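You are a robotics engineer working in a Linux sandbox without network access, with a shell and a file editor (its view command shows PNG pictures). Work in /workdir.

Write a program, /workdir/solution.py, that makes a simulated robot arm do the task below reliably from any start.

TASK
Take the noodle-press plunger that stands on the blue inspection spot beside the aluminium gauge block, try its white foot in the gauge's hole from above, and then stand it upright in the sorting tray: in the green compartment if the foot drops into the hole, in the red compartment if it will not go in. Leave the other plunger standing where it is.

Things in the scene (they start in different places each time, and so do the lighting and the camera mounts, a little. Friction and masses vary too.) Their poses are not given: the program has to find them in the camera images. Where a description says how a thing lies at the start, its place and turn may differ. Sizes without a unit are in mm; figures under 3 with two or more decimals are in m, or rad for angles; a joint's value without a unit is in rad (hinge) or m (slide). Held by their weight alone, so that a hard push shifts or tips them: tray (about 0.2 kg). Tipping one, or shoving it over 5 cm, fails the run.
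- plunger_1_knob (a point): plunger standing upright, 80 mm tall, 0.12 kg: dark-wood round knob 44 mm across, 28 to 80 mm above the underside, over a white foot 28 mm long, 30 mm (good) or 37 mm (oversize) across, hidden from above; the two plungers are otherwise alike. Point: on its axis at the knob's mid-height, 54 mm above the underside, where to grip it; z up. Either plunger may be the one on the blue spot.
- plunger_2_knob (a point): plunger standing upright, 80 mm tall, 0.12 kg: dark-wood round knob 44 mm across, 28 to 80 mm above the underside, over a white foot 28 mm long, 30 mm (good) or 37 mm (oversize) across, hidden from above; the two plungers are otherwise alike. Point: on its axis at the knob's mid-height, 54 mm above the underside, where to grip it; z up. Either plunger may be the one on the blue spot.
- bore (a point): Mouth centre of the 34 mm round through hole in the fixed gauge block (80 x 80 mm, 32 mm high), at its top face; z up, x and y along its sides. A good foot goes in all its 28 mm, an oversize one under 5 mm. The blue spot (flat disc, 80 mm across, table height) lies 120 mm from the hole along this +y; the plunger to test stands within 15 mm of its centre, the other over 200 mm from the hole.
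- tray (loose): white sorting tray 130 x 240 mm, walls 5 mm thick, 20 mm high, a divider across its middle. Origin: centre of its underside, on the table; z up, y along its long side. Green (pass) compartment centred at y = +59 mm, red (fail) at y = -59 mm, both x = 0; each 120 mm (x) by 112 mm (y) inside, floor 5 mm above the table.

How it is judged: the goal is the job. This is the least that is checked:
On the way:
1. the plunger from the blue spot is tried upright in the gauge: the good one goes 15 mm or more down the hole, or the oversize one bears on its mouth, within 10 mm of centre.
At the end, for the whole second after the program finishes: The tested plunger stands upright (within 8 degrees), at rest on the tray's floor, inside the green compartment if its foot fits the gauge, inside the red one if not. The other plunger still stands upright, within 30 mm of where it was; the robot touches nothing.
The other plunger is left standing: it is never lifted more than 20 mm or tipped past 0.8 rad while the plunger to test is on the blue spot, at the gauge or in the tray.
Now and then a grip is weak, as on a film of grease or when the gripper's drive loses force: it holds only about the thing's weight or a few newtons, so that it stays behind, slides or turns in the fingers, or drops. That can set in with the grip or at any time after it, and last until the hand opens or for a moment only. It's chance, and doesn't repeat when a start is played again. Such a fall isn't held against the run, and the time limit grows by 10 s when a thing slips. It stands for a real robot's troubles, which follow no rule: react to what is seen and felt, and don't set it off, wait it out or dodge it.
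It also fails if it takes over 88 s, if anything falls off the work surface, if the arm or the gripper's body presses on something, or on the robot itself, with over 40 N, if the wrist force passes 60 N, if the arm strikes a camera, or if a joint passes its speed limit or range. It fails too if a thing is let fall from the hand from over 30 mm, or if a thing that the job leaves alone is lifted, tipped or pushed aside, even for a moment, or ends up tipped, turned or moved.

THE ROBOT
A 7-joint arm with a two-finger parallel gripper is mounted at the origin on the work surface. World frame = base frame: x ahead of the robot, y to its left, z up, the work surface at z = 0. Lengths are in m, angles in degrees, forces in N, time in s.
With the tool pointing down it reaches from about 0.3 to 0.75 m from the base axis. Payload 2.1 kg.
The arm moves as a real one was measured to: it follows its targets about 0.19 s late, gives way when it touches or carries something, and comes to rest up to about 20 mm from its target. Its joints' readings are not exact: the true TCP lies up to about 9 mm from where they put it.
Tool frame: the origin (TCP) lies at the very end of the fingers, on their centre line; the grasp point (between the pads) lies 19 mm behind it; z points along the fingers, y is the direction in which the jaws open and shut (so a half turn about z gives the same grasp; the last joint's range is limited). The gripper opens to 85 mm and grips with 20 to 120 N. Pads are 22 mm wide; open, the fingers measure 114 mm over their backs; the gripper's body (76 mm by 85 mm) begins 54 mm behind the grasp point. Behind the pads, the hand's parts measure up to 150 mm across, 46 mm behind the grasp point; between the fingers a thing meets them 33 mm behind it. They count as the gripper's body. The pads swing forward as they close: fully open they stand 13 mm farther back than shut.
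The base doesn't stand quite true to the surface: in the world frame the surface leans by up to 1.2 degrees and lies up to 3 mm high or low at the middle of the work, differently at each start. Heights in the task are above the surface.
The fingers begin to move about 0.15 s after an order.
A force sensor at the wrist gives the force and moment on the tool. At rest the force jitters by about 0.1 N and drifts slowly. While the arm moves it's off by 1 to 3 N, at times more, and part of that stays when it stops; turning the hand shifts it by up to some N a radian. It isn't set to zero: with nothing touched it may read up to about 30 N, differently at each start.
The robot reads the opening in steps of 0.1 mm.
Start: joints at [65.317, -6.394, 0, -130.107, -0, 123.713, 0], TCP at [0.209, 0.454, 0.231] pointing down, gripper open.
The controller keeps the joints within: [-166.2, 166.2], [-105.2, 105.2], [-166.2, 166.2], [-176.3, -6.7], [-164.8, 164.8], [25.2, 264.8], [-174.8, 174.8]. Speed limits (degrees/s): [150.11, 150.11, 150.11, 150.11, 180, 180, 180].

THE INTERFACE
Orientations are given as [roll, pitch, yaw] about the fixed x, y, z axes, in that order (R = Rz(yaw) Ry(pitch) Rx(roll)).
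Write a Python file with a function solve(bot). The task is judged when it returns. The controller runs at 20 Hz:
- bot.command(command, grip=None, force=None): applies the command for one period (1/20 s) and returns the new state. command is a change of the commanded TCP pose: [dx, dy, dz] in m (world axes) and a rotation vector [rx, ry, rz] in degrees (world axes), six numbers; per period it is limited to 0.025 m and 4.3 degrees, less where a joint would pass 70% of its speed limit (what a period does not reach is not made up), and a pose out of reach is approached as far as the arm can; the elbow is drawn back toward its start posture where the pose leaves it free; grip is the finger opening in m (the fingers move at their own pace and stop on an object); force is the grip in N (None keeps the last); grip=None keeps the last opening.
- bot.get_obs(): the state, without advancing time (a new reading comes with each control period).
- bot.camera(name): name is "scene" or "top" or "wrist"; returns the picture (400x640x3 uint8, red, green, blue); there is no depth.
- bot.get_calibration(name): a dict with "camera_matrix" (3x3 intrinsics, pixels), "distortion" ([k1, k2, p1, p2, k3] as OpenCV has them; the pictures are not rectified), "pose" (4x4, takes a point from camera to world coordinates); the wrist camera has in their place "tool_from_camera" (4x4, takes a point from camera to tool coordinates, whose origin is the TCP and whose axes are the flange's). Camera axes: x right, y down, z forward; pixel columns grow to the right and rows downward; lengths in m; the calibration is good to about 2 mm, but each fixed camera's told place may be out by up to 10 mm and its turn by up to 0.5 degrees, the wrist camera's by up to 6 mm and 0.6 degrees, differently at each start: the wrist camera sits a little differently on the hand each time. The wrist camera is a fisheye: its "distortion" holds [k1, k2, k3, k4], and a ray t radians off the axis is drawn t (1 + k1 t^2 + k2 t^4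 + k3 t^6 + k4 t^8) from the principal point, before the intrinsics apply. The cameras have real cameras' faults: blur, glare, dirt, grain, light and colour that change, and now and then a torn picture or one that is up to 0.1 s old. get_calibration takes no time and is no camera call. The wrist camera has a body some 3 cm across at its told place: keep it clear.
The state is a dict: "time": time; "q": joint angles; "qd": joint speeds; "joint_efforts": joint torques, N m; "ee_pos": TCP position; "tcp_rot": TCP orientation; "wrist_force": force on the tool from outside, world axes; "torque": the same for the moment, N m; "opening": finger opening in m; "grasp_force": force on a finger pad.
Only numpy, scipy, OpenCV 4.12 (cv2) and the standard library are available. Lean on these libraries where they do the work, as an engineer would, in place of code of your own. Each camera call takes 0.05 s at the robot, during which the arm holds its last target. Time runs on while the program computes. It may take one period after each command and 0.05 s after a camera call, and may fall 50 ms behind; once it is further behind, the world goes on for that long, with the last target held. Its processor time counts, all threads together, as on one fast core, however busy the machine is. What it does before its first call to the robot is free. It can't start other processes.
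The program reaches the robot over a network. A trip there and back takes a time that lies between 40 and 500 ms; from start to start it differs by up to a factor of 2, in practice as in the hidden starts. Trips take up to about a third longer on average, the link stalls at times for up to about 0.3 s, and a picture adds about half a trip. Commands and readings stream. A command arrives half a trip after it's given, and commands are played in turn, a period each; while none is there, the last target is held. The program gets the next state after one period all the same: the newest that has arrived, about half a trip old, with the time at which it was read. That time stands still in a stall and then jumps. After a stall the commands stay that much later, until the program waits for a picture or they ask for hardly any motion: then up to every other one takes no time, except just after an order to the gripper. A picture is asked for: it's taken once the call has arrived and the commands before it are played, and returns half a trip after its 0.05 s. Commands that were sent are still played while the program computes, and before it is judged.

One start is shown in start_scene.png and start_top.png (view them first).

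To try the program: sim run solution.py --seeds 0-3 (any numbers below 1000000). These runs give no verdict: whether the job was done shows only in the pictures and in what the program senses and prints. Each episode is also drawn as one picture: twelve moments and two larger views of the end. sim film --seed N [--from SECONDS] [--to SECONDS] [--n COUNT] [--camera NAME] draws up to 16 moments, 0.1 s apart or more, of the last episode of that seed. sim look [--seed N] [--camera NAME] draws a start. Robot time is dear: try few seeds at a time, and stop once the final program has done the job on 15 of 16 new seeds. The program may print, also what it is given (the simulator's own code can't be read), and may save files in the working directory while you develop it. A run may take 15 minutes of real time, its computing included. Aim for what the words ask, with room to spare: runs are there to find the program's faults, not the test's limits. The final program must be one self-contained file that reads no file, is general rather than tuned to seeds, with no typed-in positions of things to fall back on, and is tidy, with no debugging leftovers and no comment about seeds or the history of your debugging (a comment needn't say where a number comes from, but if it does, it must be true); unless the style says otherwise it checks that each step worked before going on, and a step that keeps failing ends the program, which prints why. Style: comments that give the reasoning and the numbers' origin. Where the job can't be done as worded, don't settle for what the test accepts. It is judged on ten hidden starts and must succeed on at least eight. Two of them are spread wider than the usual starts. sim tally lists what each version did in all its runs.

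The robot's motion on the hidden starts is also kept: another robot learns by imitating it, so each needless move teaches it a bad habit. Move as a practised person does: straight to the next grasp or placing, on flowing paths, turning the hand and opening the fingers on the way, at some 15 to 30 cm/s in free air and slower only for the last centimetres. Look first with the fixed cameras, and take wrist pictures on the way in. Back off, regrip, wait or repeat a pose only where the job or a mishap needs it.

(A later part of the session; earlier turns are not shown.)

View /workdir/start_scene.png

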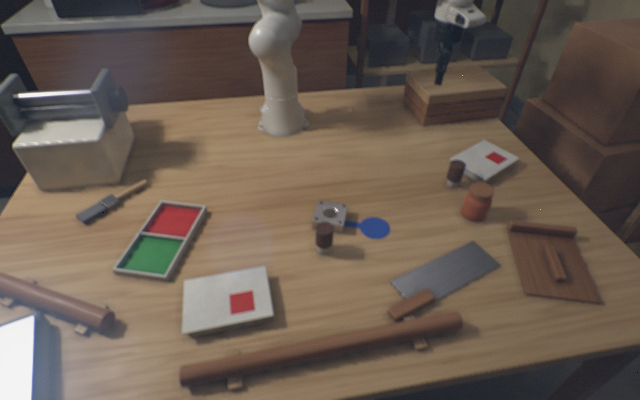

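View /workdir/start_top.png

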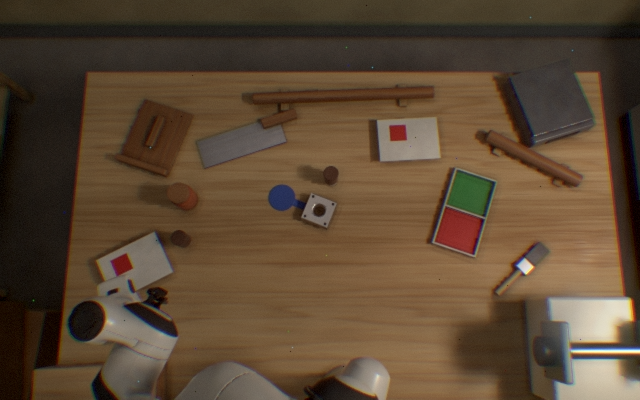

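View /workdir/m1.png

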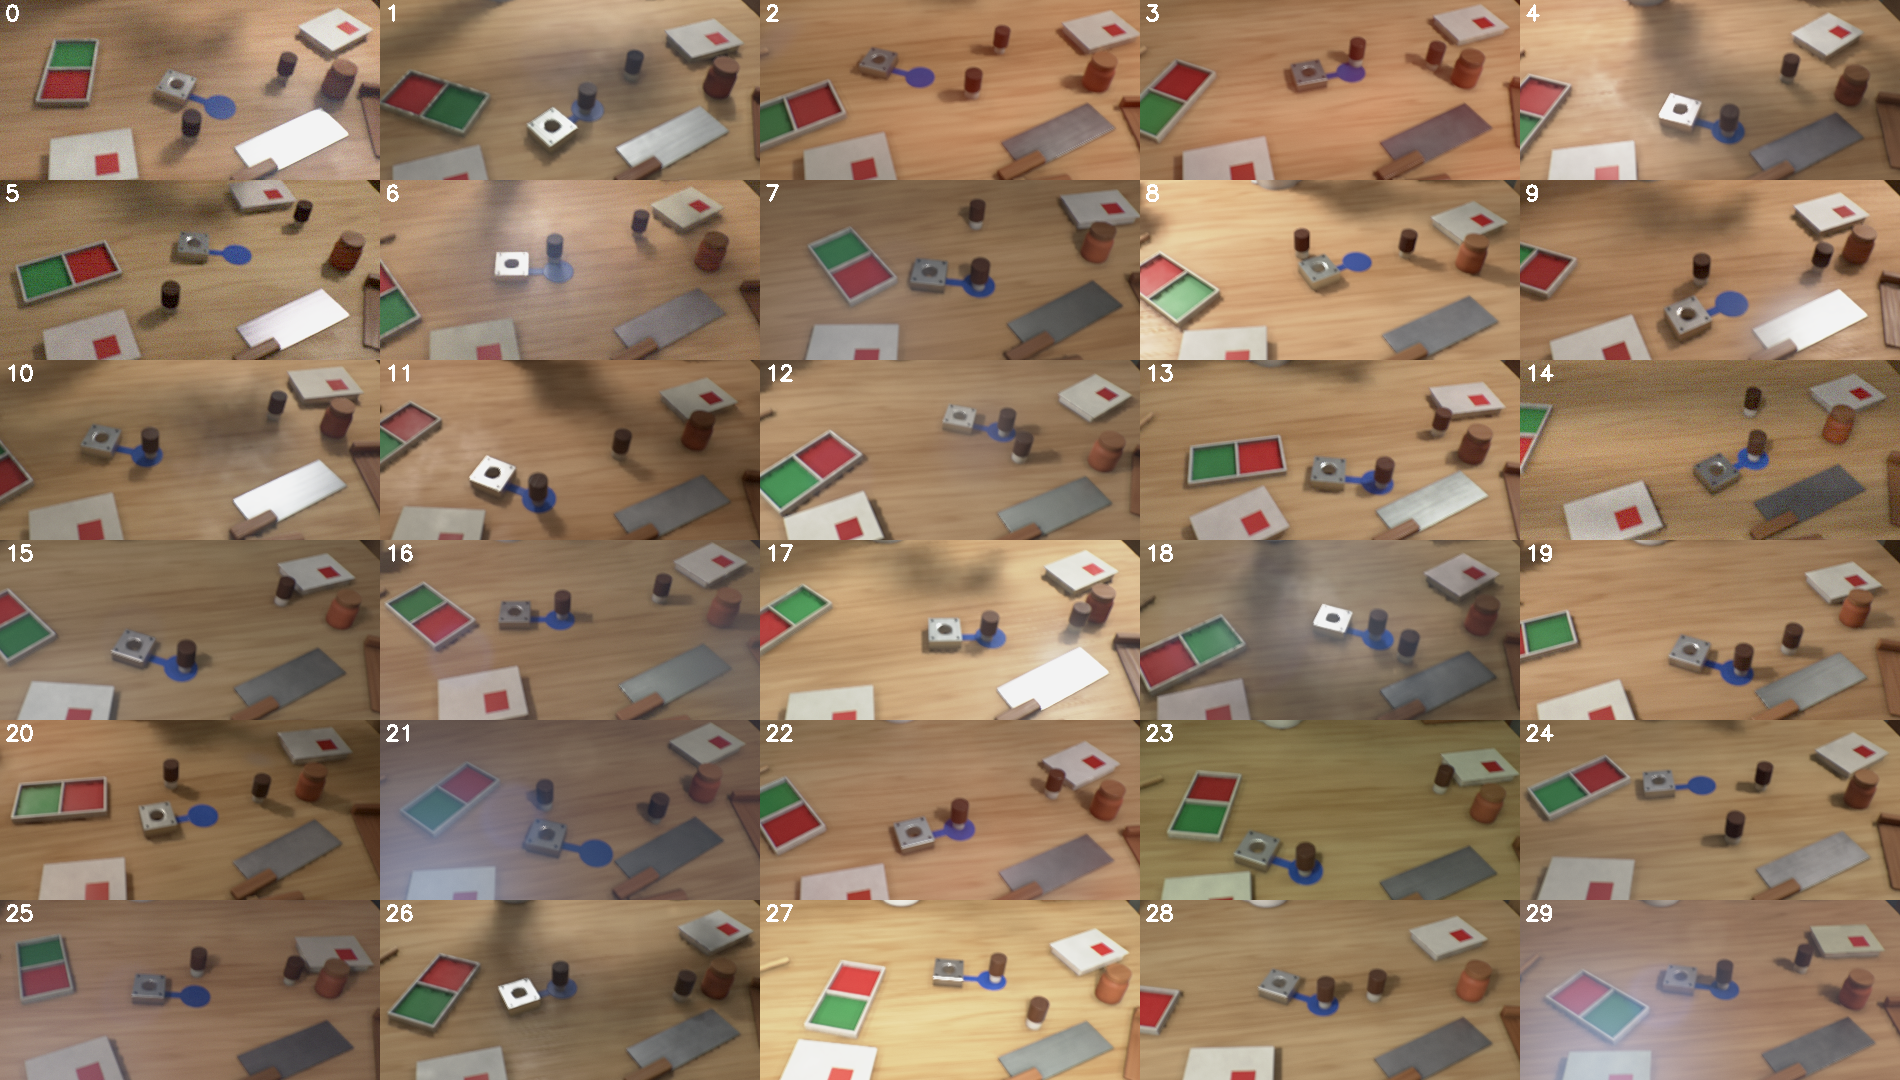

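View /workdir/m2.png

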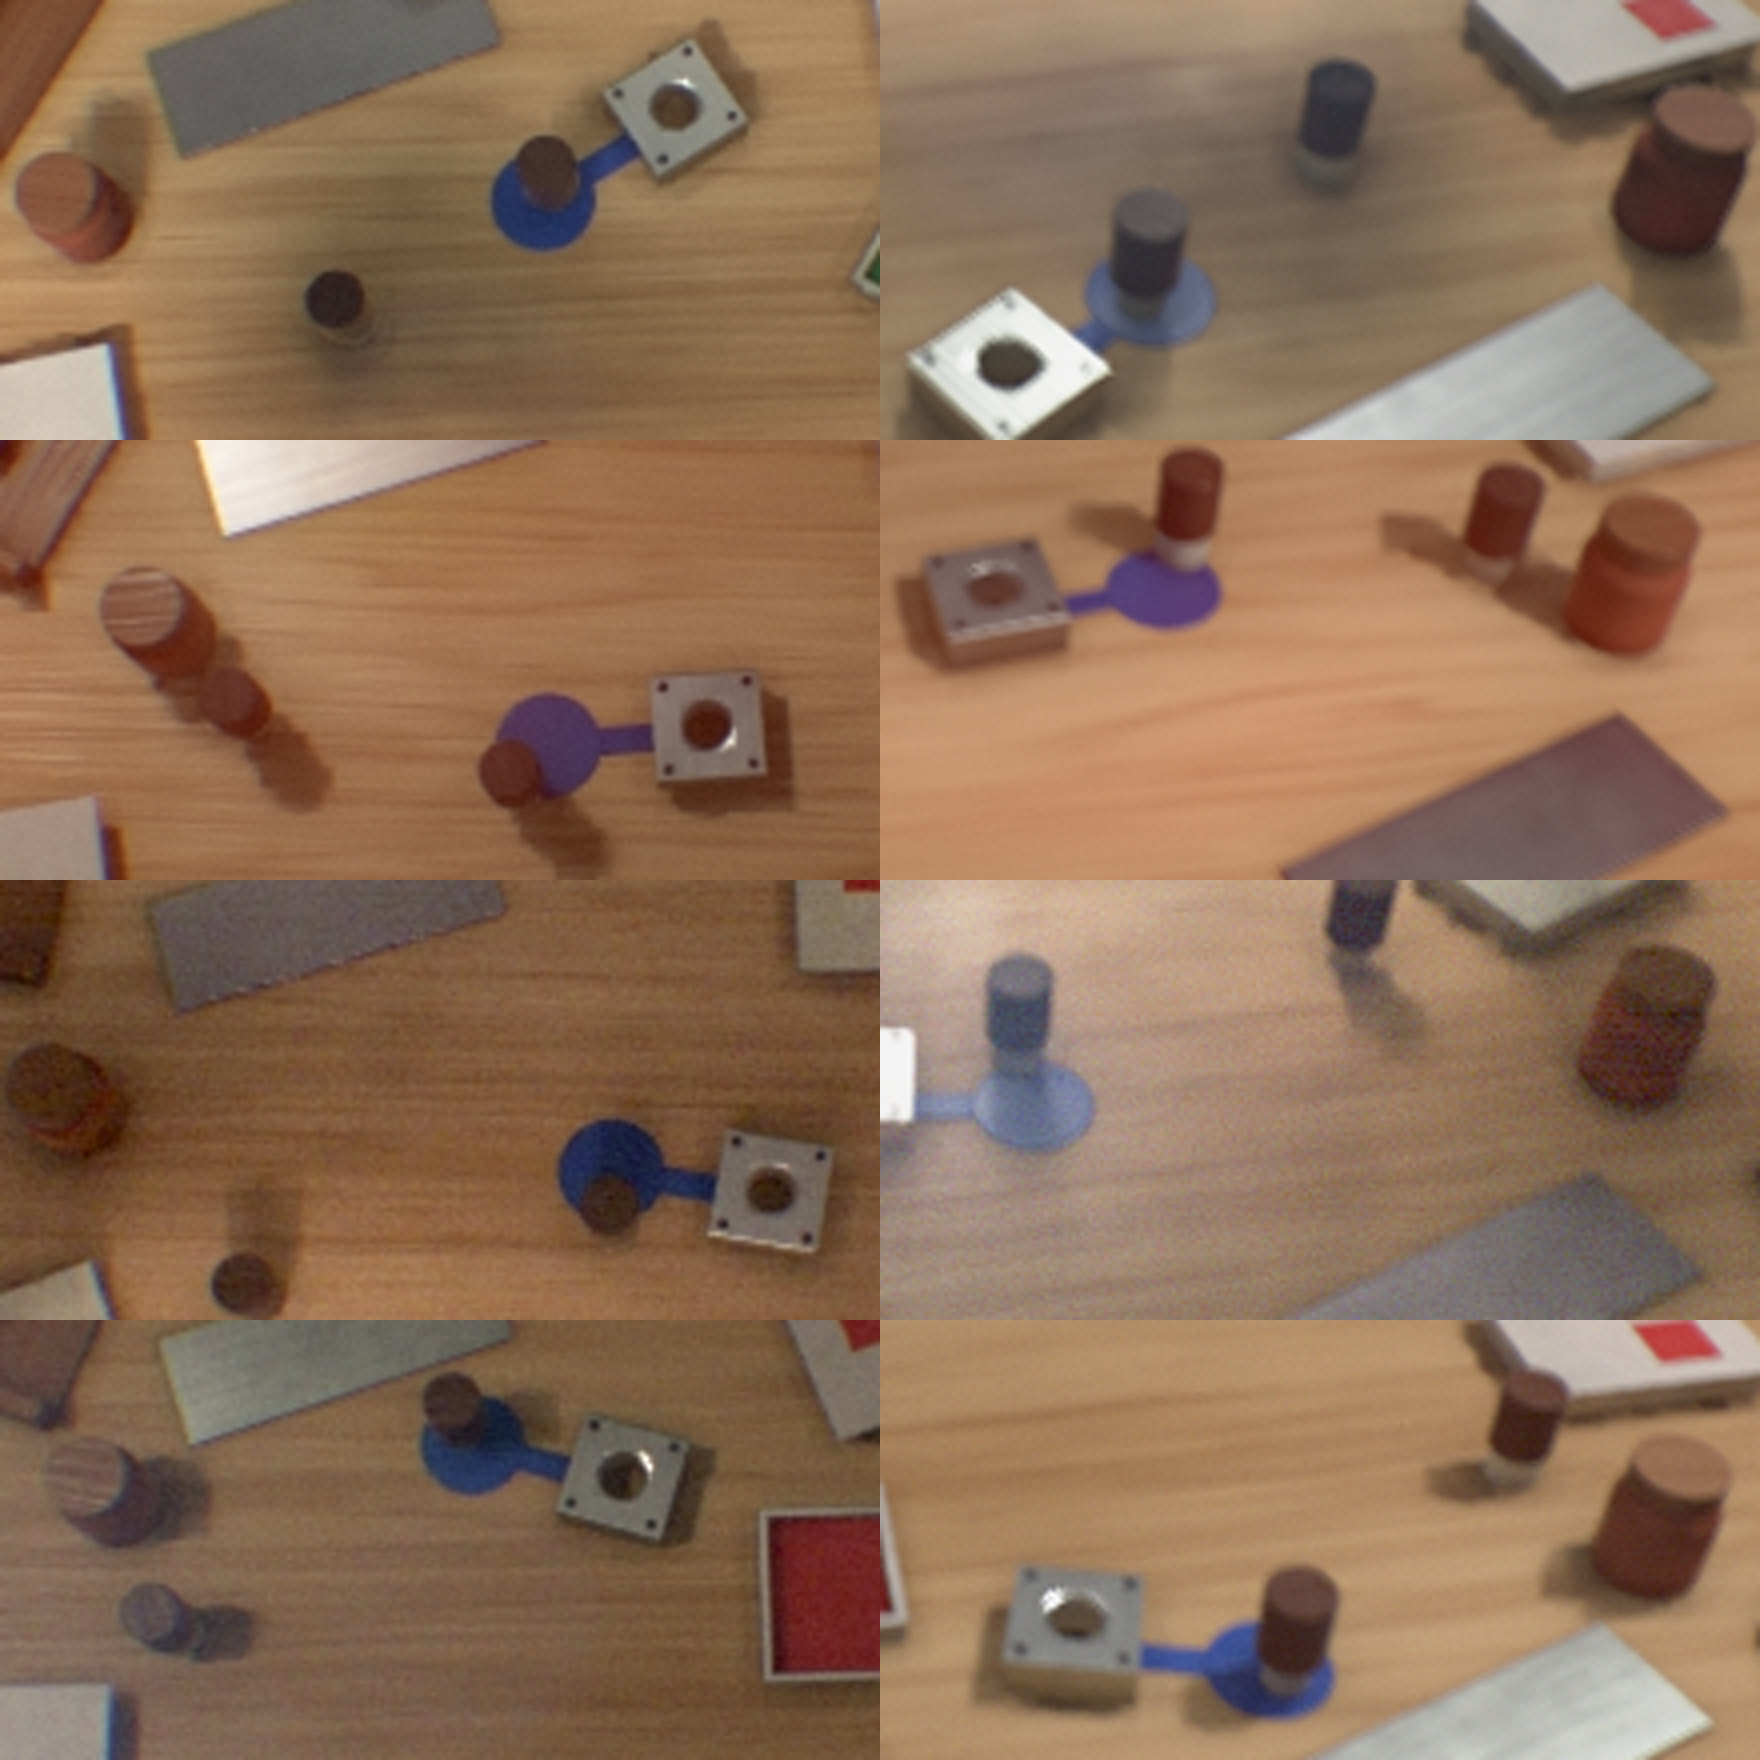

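```bash
cd /workdir; cat > lookcal.py <<'E'
# approximate calibrations for `look` pictures (offline testing only)
import cv2,numpy as np,pickle
D=[pickle.load(open(f'data/s{i}.pkl','rb')) for i in range(3)]
def feat(im,s):
    l=np.log(cv2.GaussianBlur(im.astype(np.float32),(0,0),1.2)+12)
    g=np.sqrt((cv2.Sobel(l,-1,1,0)**2+cv2.Sobel(l,-1,0,1)**2).sum(2))
    return cv2.GaussianBlur(np.minimum(g,1.0),(0,0),s)
out={}
for cam in('top','scene'):
    ref=D[1][cam][0]; cal=D[1]['cal'][cam]; K=cal['camera_matrix']; T=cal['pose']
    P=np.array([[x,y,0.] for x in(.2,.5,.8) for y in(-.6,0,.6)])
    pc=(P-T[:3,3])@T[:3,:3]; uv=(pc/pc[:,2:])@K.T
    for s in range(60):
        im=cv2.imread(f'looks/{cam}_{s}.png')[...,::-1]
        H=np.eye(3,dtype=np.float32)[:2].copy()
        try:
            for sg in(14,8,5): c,H=cv2.findTransformECC(feat(ref,sg),feat(im,sg),H,cv2.MOTION_EUCLIDEAN if sg>10 else cv2.MOTION_AFFINE,(3,60,1e-5),None,1)
            H=np.vstack([H,[0,0,1]]).astype(np.float32)
            for sg in(4,2.5): c,H=cv2.findTransformECC(feat(ref,sg),feat(im,sg),H,cv2.MOTION_HOMOGRAPHY,(3,60,1e-5),None,1)
        except Exception as e: print(cam,s,'fail'); continue
        q=uv@H.T; q=q[:,:2]/q[:,2:]
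        ok,r,t=cv2.solvePnP(P,q,K,None,flags=cv2.SOLVEPNP_SQPNP)
        M=np.eye(4); M[:3,:3]=cv2.Rodrigues(r)[0]; M[:3,3]=t.ravel(); M=np.linalg.inv(M)
        out[cam,s]=dict(cal,pose=M)
        if s<3: 
            T2=D[s]['cal'][cam]['pose']; 
            pc=(P-T2[:3,3])@T2[:3,:3]; u2=((pc/pc[:,2:])@K.T)[:,:2]
            print(cam,s,c,M[:3,3].round(3),T2[:3,3].round(3),(q-u2)[4].round(1))
        elif c<.6: print(cam,s,c)
pickle.dump(out,open('data/lookcal.pkl','wb'))
E
time python3 lookcal.py
```

```text
top 0 0.6077018360461897 [ 0.034 -0.109  1.419] [0.198 0.011 1.466] [-8.8  1.2]
top 1 0.9994685217974462 [0.199 0.041 1.486] [0.199 0.041 1.486] [ 0. -0.]
top 2 0.5465710763741045 [0.041 0.003 1.458] [0.184 0.033 1.489] [-1.1 -1.4]
top 3 0.4898647737915991
top 5 0.596200700731662
top 7 0.5526978845937819
top 8 0.5938380635833209
top 11 0.41606640187603794
top 12 0.5463485661755413
top 14 0.44752345839831675
top 15 0.5834696473004867
top 16 0.49844867202756343
top 18 0.5950254467851572
top 20 0.5123007974564909
top 21 0.5608930137033267
top 22 0.5269795851036193
top 23 0.5124799175882107
top 24 0.5607274413886021
top 25 0.5814421513905965
top 26 0.5635410335475018
top 27 0.5160470299793379
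top 28 0.47499680051706716
top 29 0.5387883916280971
top 30 0.5208601486541176
top 31 0.586761201869266
top 32 0.5324825966971016
top 34 0.5699121344824939
top 35 0.5412909906850034
top 36 0.5351430854904838
top 37 0.5926654942853092
top 38 0.4752414439346437
top 39 0.5762455951481766
top 40 0.5660914096140478
top 41 0.4686812057639211
top 42 0.5820107722566482
top 44 0.574996402856083
top 48 0.4750028271603177
top 51 0.5506947756704473
top 53 0.5321274719294409
top 59 0.5283592359711363
scene 0 0.5475129927404416 [ 1.212 -0.07   0.709] [ 1.193 -0.077  0.743] [ 0.5 -8.2]
scene 1 0.999127560344051 [ 1.209 -0.088  0.688] [ 1.209 -0.088  0.688] [-0.  0.]
scene 2 0.584351342323486 [ 1.23  -0.06   0.707] [ 1.209 -0.07   0.724] [ 1.5 -2.4]
scene 3 0.5570276455671459
scene 5 0.5145733678487721
scene 6 0.577651323972796
scene 12 0.5819311974707232
scene 14 0.4734242592034219
scene 16 0.5463603322296622
scene 21 0.5897402276585838
scene 22 0.5773124021636535
scene 25 0.5796798748753866
scene 27 0.568053285283846
scene 28 0.49721948451148723
scene 30 0.585478395878923
scene 34 0.5223103419067798
scene 36 0.5922190020140801
scene 38 0.5365609686738749
scene 39 0.5891488508182
scene 41 0.5703193052967981
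scene 42 0.5866465813851787
scene 44 0.5352613588668849
scene 45 0.5259463326738408
scene 47 0.5706762496465287
scene 48 0.44255616275558224
scene 49 0.5509210078316384
scene 50 0.5885945966771308
scene 53 0.49725397247196673
scene 59 0.5291568004247801

real	1m55.352s
user	2m17.994s
sys	0m16.890s
```

```bash
cd /workdir; cat > vis.py <<'E'
import cv2
import numpy as np
from scipy.optimize import least_squares
from scipy.spatial.transform import Rotation as Rot

cv2.setNumThreads(1)

KNOB_R, FOOT_H, PLUNGER_H, GRIP_H = 0.022, 0.028, 0.080, 0.054
HOLE_R, BLOCK_HALF, BLOCK_H = 0.017, 0.040, 0.032
SPOT_R, SPOT_DIST = 0.040, 0.120
CELL_PITCH, TRAY_FLOOR, TRAY_WALL = 0.118, 0.005, 0.020
UP = np.array([0.0, 0.0, 1.0])


class Failure(Exception):
    pass


def unit(v):
    return v / np.linalg.norm(v, axis=-1, keepdims=True)


def heading(angle):
    angle = np.asarray(angle, float)
    return np.stack([np.cos(angle), np.sin(angle), 0 * angle], -1)


def grid(half, step):
    r = np.arange(-half, half + step / 2, step)
    x, y = np.meshgrid(r, r)
    return np.stack([x.ravel(), y.ravel(), 0 * x.ravel()], -1)


class View:
    def __init__(self, image, cal, pose, fisheye=False):
        self.K, self.dist = np.array(cal["camera_matrix"]), np.array(cal["distortion"])
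        self.R, self.eye, self.fisheye = pose[:3, :3], pose[:3, 3].copy(), fisheye
        self.log = np.log(cv2.GaussianBlur(image.astype(np.float32), (0, 0), 0.8) + 15)

    def project(self, points):
        c = (points - self.eye) @ self.R
        xy = c[..., :2] / np.maximum(c[..., 2:], 1e-3)
        r2 = (xy ** 2).sum(-1, keepdims=True) + 1e-12
        if self.fisheye:
            t = np.arctan(np.sqrt(r2))
            xy = xy * t * np.polyval([*self.dist[::-1], 1], t * t) / np.sqrt(r2)
        else:
            xy = xy * np.polyval([self.dist[4], self.dist[1], self.dist[0], 1], r2)
        return xy * self.K.diagonal()[:2] + self.K[:2, 2]

    def sample(self, pixels):
        m = pixels.reshape(-1, pixels.shape[-2], 2).astype(np.float32)
        out = cv2.remap(self.log, m, None, cv2.INTER_LINEAR, borderMode=cv2.BORDER_REPLICATE)
        return out.reshape(*pixels.shape[:-1], 3)

    def normals(self, points, tangents):
        t = unit(self.project(points + 1e-4 * tangents) - self.project(points))
        return np.stack([-t[..., 1], t[..., 0]], -1)

    def contrast(self, outline, shifts, gap):
        points, tangents = outline
        n = gap * self.normals(points, tangents)
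        px = self.project(points + shifts[:, None])
        return self.sample(px + n) - self.sample(px - n)


def circle(centre, radius, n, start=0.0, stop=2 * np.pi):
    a = start + (np.arange(n) + 0.5) / n * (stop - start)
    return centre + radius * heading(a), heading(a + np.pi / 2)


def segment(a, b, n):
    s = (np.arange(n)[:, None] + 0.5) / n
    return a + s * (b - a), np.tile(unit(b - a), (n, 1))


def join(*outlines):
    return tuple(np.concatenate(part) for part in zip(*outlines))


def square(centre, yaw, n):
    corner = centre + BLOCK_HALF * np.sqrt(2) * heading(yaw + np.pi / 4 + np.arange(5) * np.pi / 2)
    return join(*[segment(corner[i], corner[i + 1], n) for i in range(4)])


def knob_outline(base, eye, n):
    d = eye - base
    facing = np.arctan2(d[1], d[0])
    half = np.arccos(min(KNOB_R / np.hypot(d[0], d[1]), 0.999))
    low, high = base + FOOT_H * UP, base + PLUNGER_H * UP
    left, right = KNOB_R * heading(facing - half), KNOB_R * heading(facing + half)
    return join(circle(low, KNOB_R, 2 * n, facing - half, facing + half),
                segment(low + right, high + right, n),
                circle(high, KNOB_R, 2 * n, facing + half, facing - half + 2 * np.pi),
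                segment(high + left, low + left, n))


def strength(step, scale):
    return np.tanh(np.linalg.norm(step, axis=-1) / scale)


MAP_STEP = 0.004
MAP = np.stack(np.meshgrid(np.arange(0.12, 0.92, MAP_STEP), np.arange(-0.66, 0.66, MAP_STEP), [0.0],
                           indexing="ij"), -1)[:, :, 0]


def disc_mean(image, radius):
    k = cv2.getStructuringElement(cv2.MORPH_ELLIPSE, (2 * round(radius / MAP_STEP) + 1,) * 2)
    return cv2.filter2D(image, -1, k / k.sum())


def peaks(image, radius, count):
    size = 2 * round(radius / MAP_STEP) + 1
    i, j = np.nonzero(image >= cv2.dilate(image, np.ones((size, size), np.uint8)))
    best = np.argsort(-image[i, j])[:count]
    return MAP[i[best], j[best]]


def find_gauge(view):
    flat = view.sample(view.project(MAP))
    blue = flat[..., 2] - (flat[..., 0] + flat[..., 1]) / 2
    spots = peaks(disc_mean(blue, 0.032) - disc_mean(blue, 0.07), 0.04, 4)

    def score(spot, yaw, shifts):
        along, across = heading(yaw + np.pi / 2), heading(yaw)
        hole = spot - SPOT_DIST * along + BLOCK_H * UP
        rim = view.contrast(circle(spot, SPOT_R, 20), shifts, 1.5)
        sides = view.contrast(square(hole, yaw, 5), shifts, 1.5)
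        mouth = view.contrast(circle(hole, HOLE_R + 0.001, 12), shifts, 1.5)
        return (np.tanh((rim[..., 0] - rim[..., 2]) / 0.3).mean(1) + strength(sides, 0.4).mean(1)
                + np.tanh(mouth.mean(-1) / 0.3).mean(1))

    def best(trials, shifts):
        s = np.array([score(spot, yaw, shifts) for spot, yaw in trials])
        i, j = np.unravel_index(s.argmax(), s.shape)
        return trials[i][0] + shifts[j], trials[i][1], s[i, j]

    spot, yaw, _ = best([(s, a) for s in spots for a in np.radians(np.arange(0, 360, 8))], grid(0.016, 0.004))
    spot, yaw, s = best([(spot, yaw + a) for a in np.radians(np.arange(-8, 9, 2))], grid(0.016, 0.002))
    return spot - SPOT_DIST * heading(yaw + np.pi / 2) + BLOCK_H * UP, yaw, s / 3


def find_tray(view):
    plane = (TRAY_FLOOR + TRAY_WALL) / 2
    flat = view.sample(view.project(MAP + plane * UP))
    tint = flat[..., 1] - flat[..., 0]
    greens = peaks(disc_mean(flat[..., 1] - np.maximum(flat[..., 0], flat[..., 2]), 0.05), 0.06, 3)

    def best(trials, shifts):
        scores = []
        for green, yaw in trials:
            turn = Rot.from_euler("z", yaw)
            cell = green + turn.apply(grid(0.05, 0.025)) + plane * UP
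            px = view.project(np.concatenate([cell, cell - CELL_PITCH * heading(yaw)]) + shifts[:, None])
            c = view.sample(px)
            t = (c[..., 1] - c[..., 0]).reshape(len(shifts), 2, -1)
            scores.append(t[:, 0].mean(1) - t[:, 1].mean(1) - t.std(2).sum(1))
        s = np.array(scores)
        i, j = np.unravel_index(s.argmax(), s.shape)
        return trials[i][0] + shifts[j], trials[i][1], s[i, j]

    green, yaw, _ = best([(g, a) for g in greens for a in np.radians(np.arange(0, 360, 10))], grid(0.01, 0.01))
    green, yaw, s = best([(green, yaw + a) for a in np.radians(np.arange(-9, 10, 3))], grid(0.018, 0.003))
    return green, green - CELL_PITCH * heading(yaw), s


def knob_score(view, base, shifts, gap):
    step = view.contrast(knob_outline(base, view.eye, 5), shifts, gap)
    darker = np.tanh(step.max(-1) / 0.3)
    return darker.mean(1) - 0.5 * darker.std(1)


def find_plungers(views):
    seeds = []
    for view in views:
        grey = view.sample(view.project(MAP + GRIP_H * UP))[..., 1]
        seeds += list(peaks(disc_mean(grey, 0.04) - disc_mean(grey, 0.018), 0.02, 25))
    shifts = grid(0.018, 0.003)
    side = round(len(shifts) ** 0.5)
    found = []
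    for seed in seeds:
        maps = [knob_score(v, seed, shifts, 1.5).reshape(side, side).astype(np.float32) for v in views]
        joint = (maps[0] + cv2.dilate(maps[1], np.ones((5, 5), np.uint8))).ravel() / 2
        found.append((joint.max(), seed + shifts[joint.argmax()]))
    kept = []
    for s, p in sorted(found, key=lambda f: -f[0]):
        if all(np.linalg.norm(p - q) > 2 * KNOB_R for _, q in kept):
            kept.append((s, p))
    return kept
E
cat > tfix.py <<'E'
import pickle,time,sys
from vis import *
C=pickle.load(open('data/lookcal.pkl','rb'))
T=[]
for s in range(60):
    ims=[cv2.imread(f'looks/{c}_{s}.png')[...,::-1].copy() for c in('top','scene')]
    t=time.process_time()
    V=[View(i,C[c,s],C[c,s]['pose']) for i,c in zip(ims,('top','scene'))]
    G=[find_gauge(v) for v in V]; t1=time.process_time()
    V[1].eye+=G[0][0]-G[1][0]
    R=[find_tray(v) for v in V]; t2=time.process_time()
    P=find_plungers(V); t3=time.process_time()
    print(s,'g %.2f %.2f d%3.0f %3.0f'%(G[0][2],G[1][2],1e3*np.linalg.norm(G[0][0]-G[1][0]),np.degrees(G[0][1]-G[1][1])),'t %.2f %.2f d%3.0f %3.0f'%(R[0][2],R[1][2],1e3*np.linalg.norm(R[0][0]-R[1][0]),1e3*np.linalg.norm(R[0][1]-R[1][1])),' '.join('%.2f(%3.0f)'%(a,1e3*np.linalg.norm((p-G[0][0])[:2])) for a,p in P[:4]),'%.2f %.2f %.2f'%(t1-t,t2-t1,t3-t2), G[0][0][:2].round(2),R[0][0][:2].round(2))
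    im=ims[0]
    def dot(p,c,r=3): cv2.circle(im,tuple(V[0].project(p).round().astype(int)),r,c,1)
    dot(G[0][0],(255,255,0)); dot(R[0][0],(255,255,255)); dot(R[0][1],(0,0,0))
    for k,(a,p) in enumerate(P[:3]): dot(p+GRIP_H*UP,[(0,255,0),(0,255,255),(255,0,255)][k],11)
    i=im[100:320,140:520].copy(); cv2.putText(i,str(s),(5,20),0,.7,(255,255,255),2); T.append(i[...,::-1])
for m in range(2): cv2.imwrite(f'm{m+1}.png',np.vstack([np.hstack(T[30*m+5*k:30*m+5*k+5]) for k in range(6)]))
E
OMP_NUM_THREADS=1 python3 tfix.py
```

```text
0 g 0.62 0.86 d 20  -2 t 1.11 0.71 d  4   4 0.84(154) 0.62(293) 0.53(277) 0.46(569) 0.64 0.11 0.18 [0.53 0.05] [ 0.36 -0.21]
1 g 0.83 0.88 d 26  -2 t 1.02 0.68 d  5   5 0.69(107) 0.68(289) 0.50(571) 0.48(233) 0.62 0.10 0.18 [0.64 0.06] [ 0.53 -0.16]
2 g 0.92 0.77 d 17  -6 t 1.04 0.67 d 10  13 0.87(271) 0.83(348) 0.58(348) 0.42(619) 0.50 0.08 0.14 [ 0.42 -0.09] [ 0.59 -0.37]
3 g 0.81 0.77 d  9  -6 t 1.06 0.67 d  9   4 0.75(149) 0.66(345) 0.55(339) 0.49(564) 0.48 0.08 0.15 [0.5  0.04] [ 0.56 -0.36]
4 g 0.88 0.88 d 27   0 t 0.86 0.61 d  9   9 0.88(314) 0.77(122) 0.54(558) 0.49(231) 0.49 0.08 0.15 [0.58 0.05] [ 0.57 -0.36]
5 g 0.90 0.79 d 24   0 t 1.05 1.09 d  5   5 0.95(342) 0.93(213) 0.53(377) 0.41(345) 0.48 0.08 0.14 [0.44 0.14] [ 0.5  -0.25]
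6 g 0.87 0.84 d 20   0 t 1.06 0.67 d  6   3 0.82(376) 0.76(114) 0.55(593) 0.48(254) 0.49 0.08 0.14 [ 0.5  -0.02] [ 0.6  -0.33]
7 g 0.86 0.73 d  5  -4 t 1.19 0.50 d  3   9 0.89(119) 0.76(251) 0.48(270) 0.46(574) 0.49 0.08 0.14 [0.57 0.03] [ 0.42 -0.19]
8 g 0.97 0.78 d 31  -2 t 1.12 0.44 d 12   6 0.90(252) 0.88( 92) 0.55(519) 0.51(313) 0.49 0.08 0.14 [0.51 0.08] [ 0.54 -0.26]
9 g 0.92 0.89 d 30  -2 t 0.95 0.60 d  9   9 0.86(379) 0.85(128) 0.56(172) 0.47(595) 0.48 0.08 0.14 [0.66 0.05] [ 0.4  -0.39]
10 g 0.90 0.77 d 20   0 t 1.07 0.65 d  8   8 0.87(473) 0.79(129) 0.54(257) 0.50(687) 0.47 0.08 0.14 [ 0.5 -0.1] [ 0.49 -0.41]
11 g 0.74 0.90 d 39  -6 t 0.73 0.56 d 27  25 0.73(326) 0.71(126) 0.41(662) 0.32(205) 0.48 0.08 0.14 [ 0.56 -0.07] [ 0.4  -0.37]
12 g 0.91 0.74 d 32  -2 t 0.97 0.73 d  8   9 0.59(439) 0.56(454) 0.55(201) 0.43(401) 0.50 0.08 0.14 [0.4  0.15] [ 0.58 -0.3 ]
13 g 0.85 0.77 d 23   0 t 1.07 0.92 d  9   9 0.80(130) 0.59(352) 0.54(217) 0.38(138) 0.48 0.08 0.15 [0.59 0.1 ] [ 0.51 -0.18]
14 g 0.86 0.71 d  2  -6 t 0.99 0.64 d 28  25 0.66(138) 0.63(280) 0.48(241) 0.35(549) 0.48 0.08 0.14 [0.65 0.1 ] [ 0.35 -0.36]
15 g 0.89 0.78 d 31   0 t 0.60 0.58 d 15  15 0.90(129) 0.84(448) 0.51(627) 0.47(215) 0.49 0.08 0.14 [ 0.57 -0.02] [ 0.49 -0.3 ]
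16 g 0.90 0.75 d  6  -4 t 0.88 0.49 d  7   7 0.83(129) 0.81(409) 0.55(278) 0.48(654) 0.49 0.08 0.14 [ 0.47 -0.04] [ 0.36 -0.31]
17 g 0.87 0.85 d  5  -4 t 0.57 0.72 d  6   6 0.77(106) 0.54(337) 0.48(512) 0.46(522) 0.51 0.08 0.14 [0.55 0.09] [ 0.36 -0.28]
18 g 0.91 0.89 d 26  -2 t 0.83 0.67 d  3   3 0.78(202) 0.75(107) 0.54(458) 0.49(369) 0.48 0.08 0.14 [0.49 0.12] [ 0.51 -0.19]
19 g 0.87 0.77 d 29   0 t 0.61 0.78 d 14  10 0.85(251) 0.82(127) 0.57(257) 0.52(565) 0.48 0.08 0.14 [0.59 0.05] [ 0.47 -0.29]
20 g 0.94 0.92 d 18  -2 t 1.21 0.58 d  8  10 0.85(284) 0.75(149) 0.56(247) 0.52(573) 0.53 0.08 0.14 [0.58 0.04] [ 0.44 -0.26]
21 g 0.94 0.66 d 20  -4 t 1.13 0.12 d784 722 0.84(283) 0.80(123) 0.51(618) 0.46(240) 0.50 0.08 0.14 [0.64 0.05] [ 0.48 -0.22]
22 g 0.92 0.82 d  4  -6 t 1.27 0.66 d  6  11 0.87(121) 0.74(410) 0.56(217) 0.48(578) 0.49 0.08 0.14 [ 0.61 -0.  ] [ 0.43 -0.37]
23 g 0.82 0.75 d 12  -4 t 0.79 0.65 d  5   6 0.81(560) 0.74(120) 0.48(734) 0.38(702) 0.56 0.10 0.16 [ 0.63 -0.09] [ 0.49 -0.23]
24 g 0.93 0.83 d 22  -6 t 1.30 0.56 d  9   9 0.94(282) 0.86(264) 0.52(366) 0.40(550) 0.56 0.10 0.17 [ 0.42 -0.01] [ 0.42 -0.27]
25 g 0.93 0.73 d 26   0 t 0.97 0.41 d 15  15 0.87(378) 0.84(149) 0.45(558) 0.45(581) 0.57 0.09 0.16 [0.5  0.01] [ 0.33 -0.29]
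26 g 0.87 0.89 d 30  -2 t 1.06 0.64 d  8   8 0.83(114) 0.76(409) 0.53(653) 0.52(257) 0.57 0.09 0.14 [ 0.53 -0.03] [ 0.51 -0.27]
27 g 0.87 0.75 d 34   0 t 0.99 0.60 d 12  12 0.86(262) 0.78(129) 0.51(447) 0.46(405) 0.52 0.08 0.16 [0.43 0.12] [ 0.54 -0.17]
28 g 0.89 0.74 d  2  -2 t 0.92 0.70 d 12   7 0.76(244) 0.62(126) 0.52(293) 0.52(553) 0.58 0.09 0.15 [ 0.49 -0.01] [ 0.46 -0.45]
29 g 0.94 0.57 d  7  -4 t 1.24 0.08 d499 692 0.74(109) 0.68(350) 0.45(345) 0.45(552) 0.59 0.10 0.16 [0.48 0.02] [ 0.58 -0.17]
30 g 0.94 0.73 d 16   0 t 0.75 0.77 d  4   7 0.73(151) 0.72(317) 0.59(285) 0.50(669) 0.44 0.09 0.15 [ 0.47 -0.08] [ 0.5 -0.4]
31 g 0.88 0.88 d 29   0 t 1.05 0.47 d  7   7 0.91(373) 0.89(117) 0.44(600) 0.43(220) 0.58 0.09 0.17 [0.59 0.01] [ 0.57 -0.42]
32 g 0.92 0.86 d 17  -2 t 1.01 0.67 d  5   5 0.68(342) 0.55(318) 0.46(312) 0.39(581) 0.59 0.09 0.17 [ 0.43 -0.11] [ 0.42 -0.27]
33 g 0.88 0.86 d 24  -2 t 0.86 0.77 d  8  10 0.65(119) 0.56(200) 0.53(229) 0.48(560) 0.60 0.10 0.17 [0.61 0.1 ] [ 0.42 -0.28]
34 g 0.93 0.82 d 28  -2 t 0.85 0.72 d  6   6 0.85(261) 0.65(159) 0.53(291) 0.50(537) 0.58 0.10 0.16 [0.51 0.03] [ 0.48 -0.35]
35 g 0.95 0.75 d 25  -2 t 1.04 0.47 d  7   7 0.92(304) 0.73(140) 0.48(678) 0.44(163) 0.62 0.10 0.18 [ 0.56 -0.08] [ 0.38 -0.45]
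36 g 0.94 0.73 d 23  -4 t 0.93 0.59 d  8   8 0.90(113) 0.83(214) 0.53(481) 0.41(513) 0.55 0.08 0.16 [0.52 0.08] [ 0.5  -0.37]
37 g 0.88 0.86 d 21  -4 t 0.93 0.78 d  1   1 0.85(383) 0.82(281) 0.46(193) 0.44(696) 0.52 0.10 0.18 [ 0.63 -0.09] [ 0.47 -0.25]
38 g 0.93 0.63 d 31  -2 t 1.01 0.38 d 12   8 0.50(492) 0.48(711) 0.47(129) 0.46(291) 0.62 0.10 0.18 [ 0.47 -0.08] [ 0.46 -0.28]
39 g 0.82 0.81 d 35  -2 t 0.51 0.58 d 14  14 0.90(292) 0.53(563) 0.52(168) 0.36(284) 0.54 0.08 0.15 [0.59 0.09] [ 0.55 -0.34]
40 g 0.77 0.69 d 29  -6 t 1.19 0.59 d 11  11 0.86(262) 0.84(101) 0.50(290) 0.45(545) 0.49 0.08 0.14 [0.57 0.04] [ 0.53 -0.18]
41 g 0.91 0.78 d  3  -4 t 0.96 0.88 d  3   3 0.79(124) 0.79(398) 0.40(638) 0.35(596) 0.49 0.08 0.14 [ 0.55 -0.01] [ 0.46 -0.2 ]
42 g 0.95 0.78 d 16  -2 t 0.99 0.64 d 13  13 0.85(352) 0.77(190) 0.49(317) 0.45(623) 0.55 0.08 0.14 [ 0.46 -0.08] [ 0.37 -0.26]
43 g 0.95 0.92 d 29  -4 t 1.09 0.57 d  9   9 0.68(341) 0.57(333) 0.52(533) 0.49(225) 0.60 0.11 0.17 [0.45 0.04] [ 0.52 -0.33]
44 g 0.89 0.77 d 32   0 t 1.05 0.38 d 12  12 0.87(376) 0.84(226) 0.55(338) 0.38(644) 0.51 0.09 0.14 [ 0.42 -0.05] [ 0.46 -0.29]
45 g 0.87 0.89 d 24  -2 t 0.90 0.72 d 13   9 0.90(121) 0.82(375) 0.58(169) 0.56(704) 0.47 0.08 0.14 [ 0.6  -0.06] [ 0.37 -0.3 ]
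46 g 0.95 0.92 d 27   0 t 1.07 0.61 d  7   7 0.89(312) 0.84(110) 0.55(533) 0.51(293) 0.50 0.08 0.15 [0.55 0.1 ] [ 0.4  -0.28]
47 g 0.86 0.80 d 23  -2 t 0.96 0.57 d  8   8 0.82(232) 0.72(111) 0.52(543) 0.50(267) 0.36 0.06 0.11 [0.56 0.1 ] [ 0.39 -0.28]
48 g 0.92 0.82 d  4  -6 t 1.09 0.69 d 29  24 0.72(296) 0.66(226) 0.46(356) 0.40(590) 0.36 0.10 0.18 [ 0.45 -0.05] [ 0.62 -0.22]
49 g 0.88 0.80 d 27  -2 t 1.13 0.55 d  7  11 0.93(390) 0.90(110) 0.56(584) 0.53(215) 0.62 0.10 0.17 [0.6  0.04] [ 0.54 -0.29]
50 g 0.88 0.81 d 27  -2 t 1.05 0.70 d  9   9 0.89(115) 0.88(399) 0.57(148) 0.47(674) 0.62 0.11 0.17 [ 0.63 -0.05] [ 0.41 -0.14]
51 g 0.84 0.40 d658  24 t 1.03 0.69 d645 647 0.42(652) 0.42(620) 0.38(119) 0.37(175) 0.62 0.10 0.18 [ 0.6  -0.04] [ 0.35 -0.3 ]
52 g 0.85 0.74 d 27  -2 t 1.10 0.67 d 11   9 0.85(131) 0.80(355) 0.57(251) 0.49(594) 0.63 0.11 0.18 [ 0.54 -0.01] [ 0.51 -0.37]
53 g 0.95 0.69 d 18  -2 t 0.64 0.70 d 11  11 0.76(312) 0.73(117) 0.56(377) 0.55(469) 0.54 0.09 0.17 [0.51 0.12] [ 0.38 -0.34]
54 g 0.89 0.91 d 28   0 t 1.06 0.69 d  5   5 0.92(127) 0.78(282) 0.53(509) 0.51(289) 0.57 0.09 0.15 [0.61 0.13] [ 0.38 -0.43]
55 g 0.85 0.81 d 28  -2 t 0.99 0.59 d  5   5 0.85(293) 0.70( 95) 0.59(172) 0.51(568) 0.55 0.10 0.18 [0.52 0.07] [ 0.55 -0.35]
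56 g 0.89 0.73 d 25  -2 t 0.94 0.41 d 11  11 0.71(363) 0.65(311) 0.52(154) 0.50(726) 0.62 0.11 0.18 [ 0.6  -0.14] [ 0.44 -0.22]
57 g 0.95 0.87 d 31  -2 t 0.95 0.69 d  9   9 0.76(330) 0.72(355) 0.51(144) 0.48(721) 0.57 0.12 0.18 [ 0.61 -0.09] [ 0.44 -0.28]
58 g 0.93 0.93 d 18   0 t 0.94 0.67 d  4   4 0.84(321) 0.78(277) 0.51(653) 0.43(191) 0.65 0.13 0.17 [ 0.57 -0.07] [ 0.56 -0.26]
59 g 0.85 0.74 d 18  -2 t 1.01 0.47 d 19  19 0.66(129) 0.56(309) 0.52(393) 0.45(546) 0.55 0.08 0.16 [0.45 0.08] [ 0.58 -0.29]
```

```bash
cd /workdir; cat > fixcal.py <<'E'
import pickle
from vis import *
C=pickle.load(open('data/lookcal.pkl','rb'))
D=[pickle.load(open(f'data/s{i}.pkl','rb')) for i in range(3)]
P=np.array([[x,y,0.] for x in(.35,.5,.65) for y in(-.3,0,.3)])
for (c,s),cal in C.items():
    K=cal['camera_matrix']
    def pr(R,e): pc=(P-e)@R; return ((pc/pc[:,2:])@K.T)[:,:2]
    T=cal['pose']; q=pr(T[:3,:3],T[:3,3]); e0=np.mean([d['cal'][c]['pose'][:3,3] for d in D],0)
    f=lambda x:np.r_[(pr(Rot.from_rotvec(x[:3]).as_matrix()@T[:3,:3],x[3:])-q).ravel(),(x[3:]-e0)/0.006]
    x=least_squares(f,np.r_[0,0,0,e0]).x
    M=np.eye(4); M[:3,:3]=Rot.from_rotvec(x[:3]).as_matrix()@T[:3,:3]; M[:3,3]=x[3:]; cal['pose']=M
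pickle.dump(C,open('data/lookcal2.pkl','wb'))
E
python3 fixcal.py; python3 -c "
import cv2,numpy as np
T=[]
for s in (12,38,39,43,32,51):
    T.append(np.hstack([cv2.resize(cv2.imread(f'looks/top_{s}.png')[135:255,150:400],None,fx=2.5,fy=2.5,interpolation=cv2.INTER_CUBIC),cv2.resize(cv2.imread(f'looks/scene_{s}.png')[155:275,290:540],None,fx=2.5,fy=2.5,interpolation=cv2.INTER_CUBIC)]))
cv2.imwrite('m2.png',np.vstack(T))
"
```

View /workdir/m2.png

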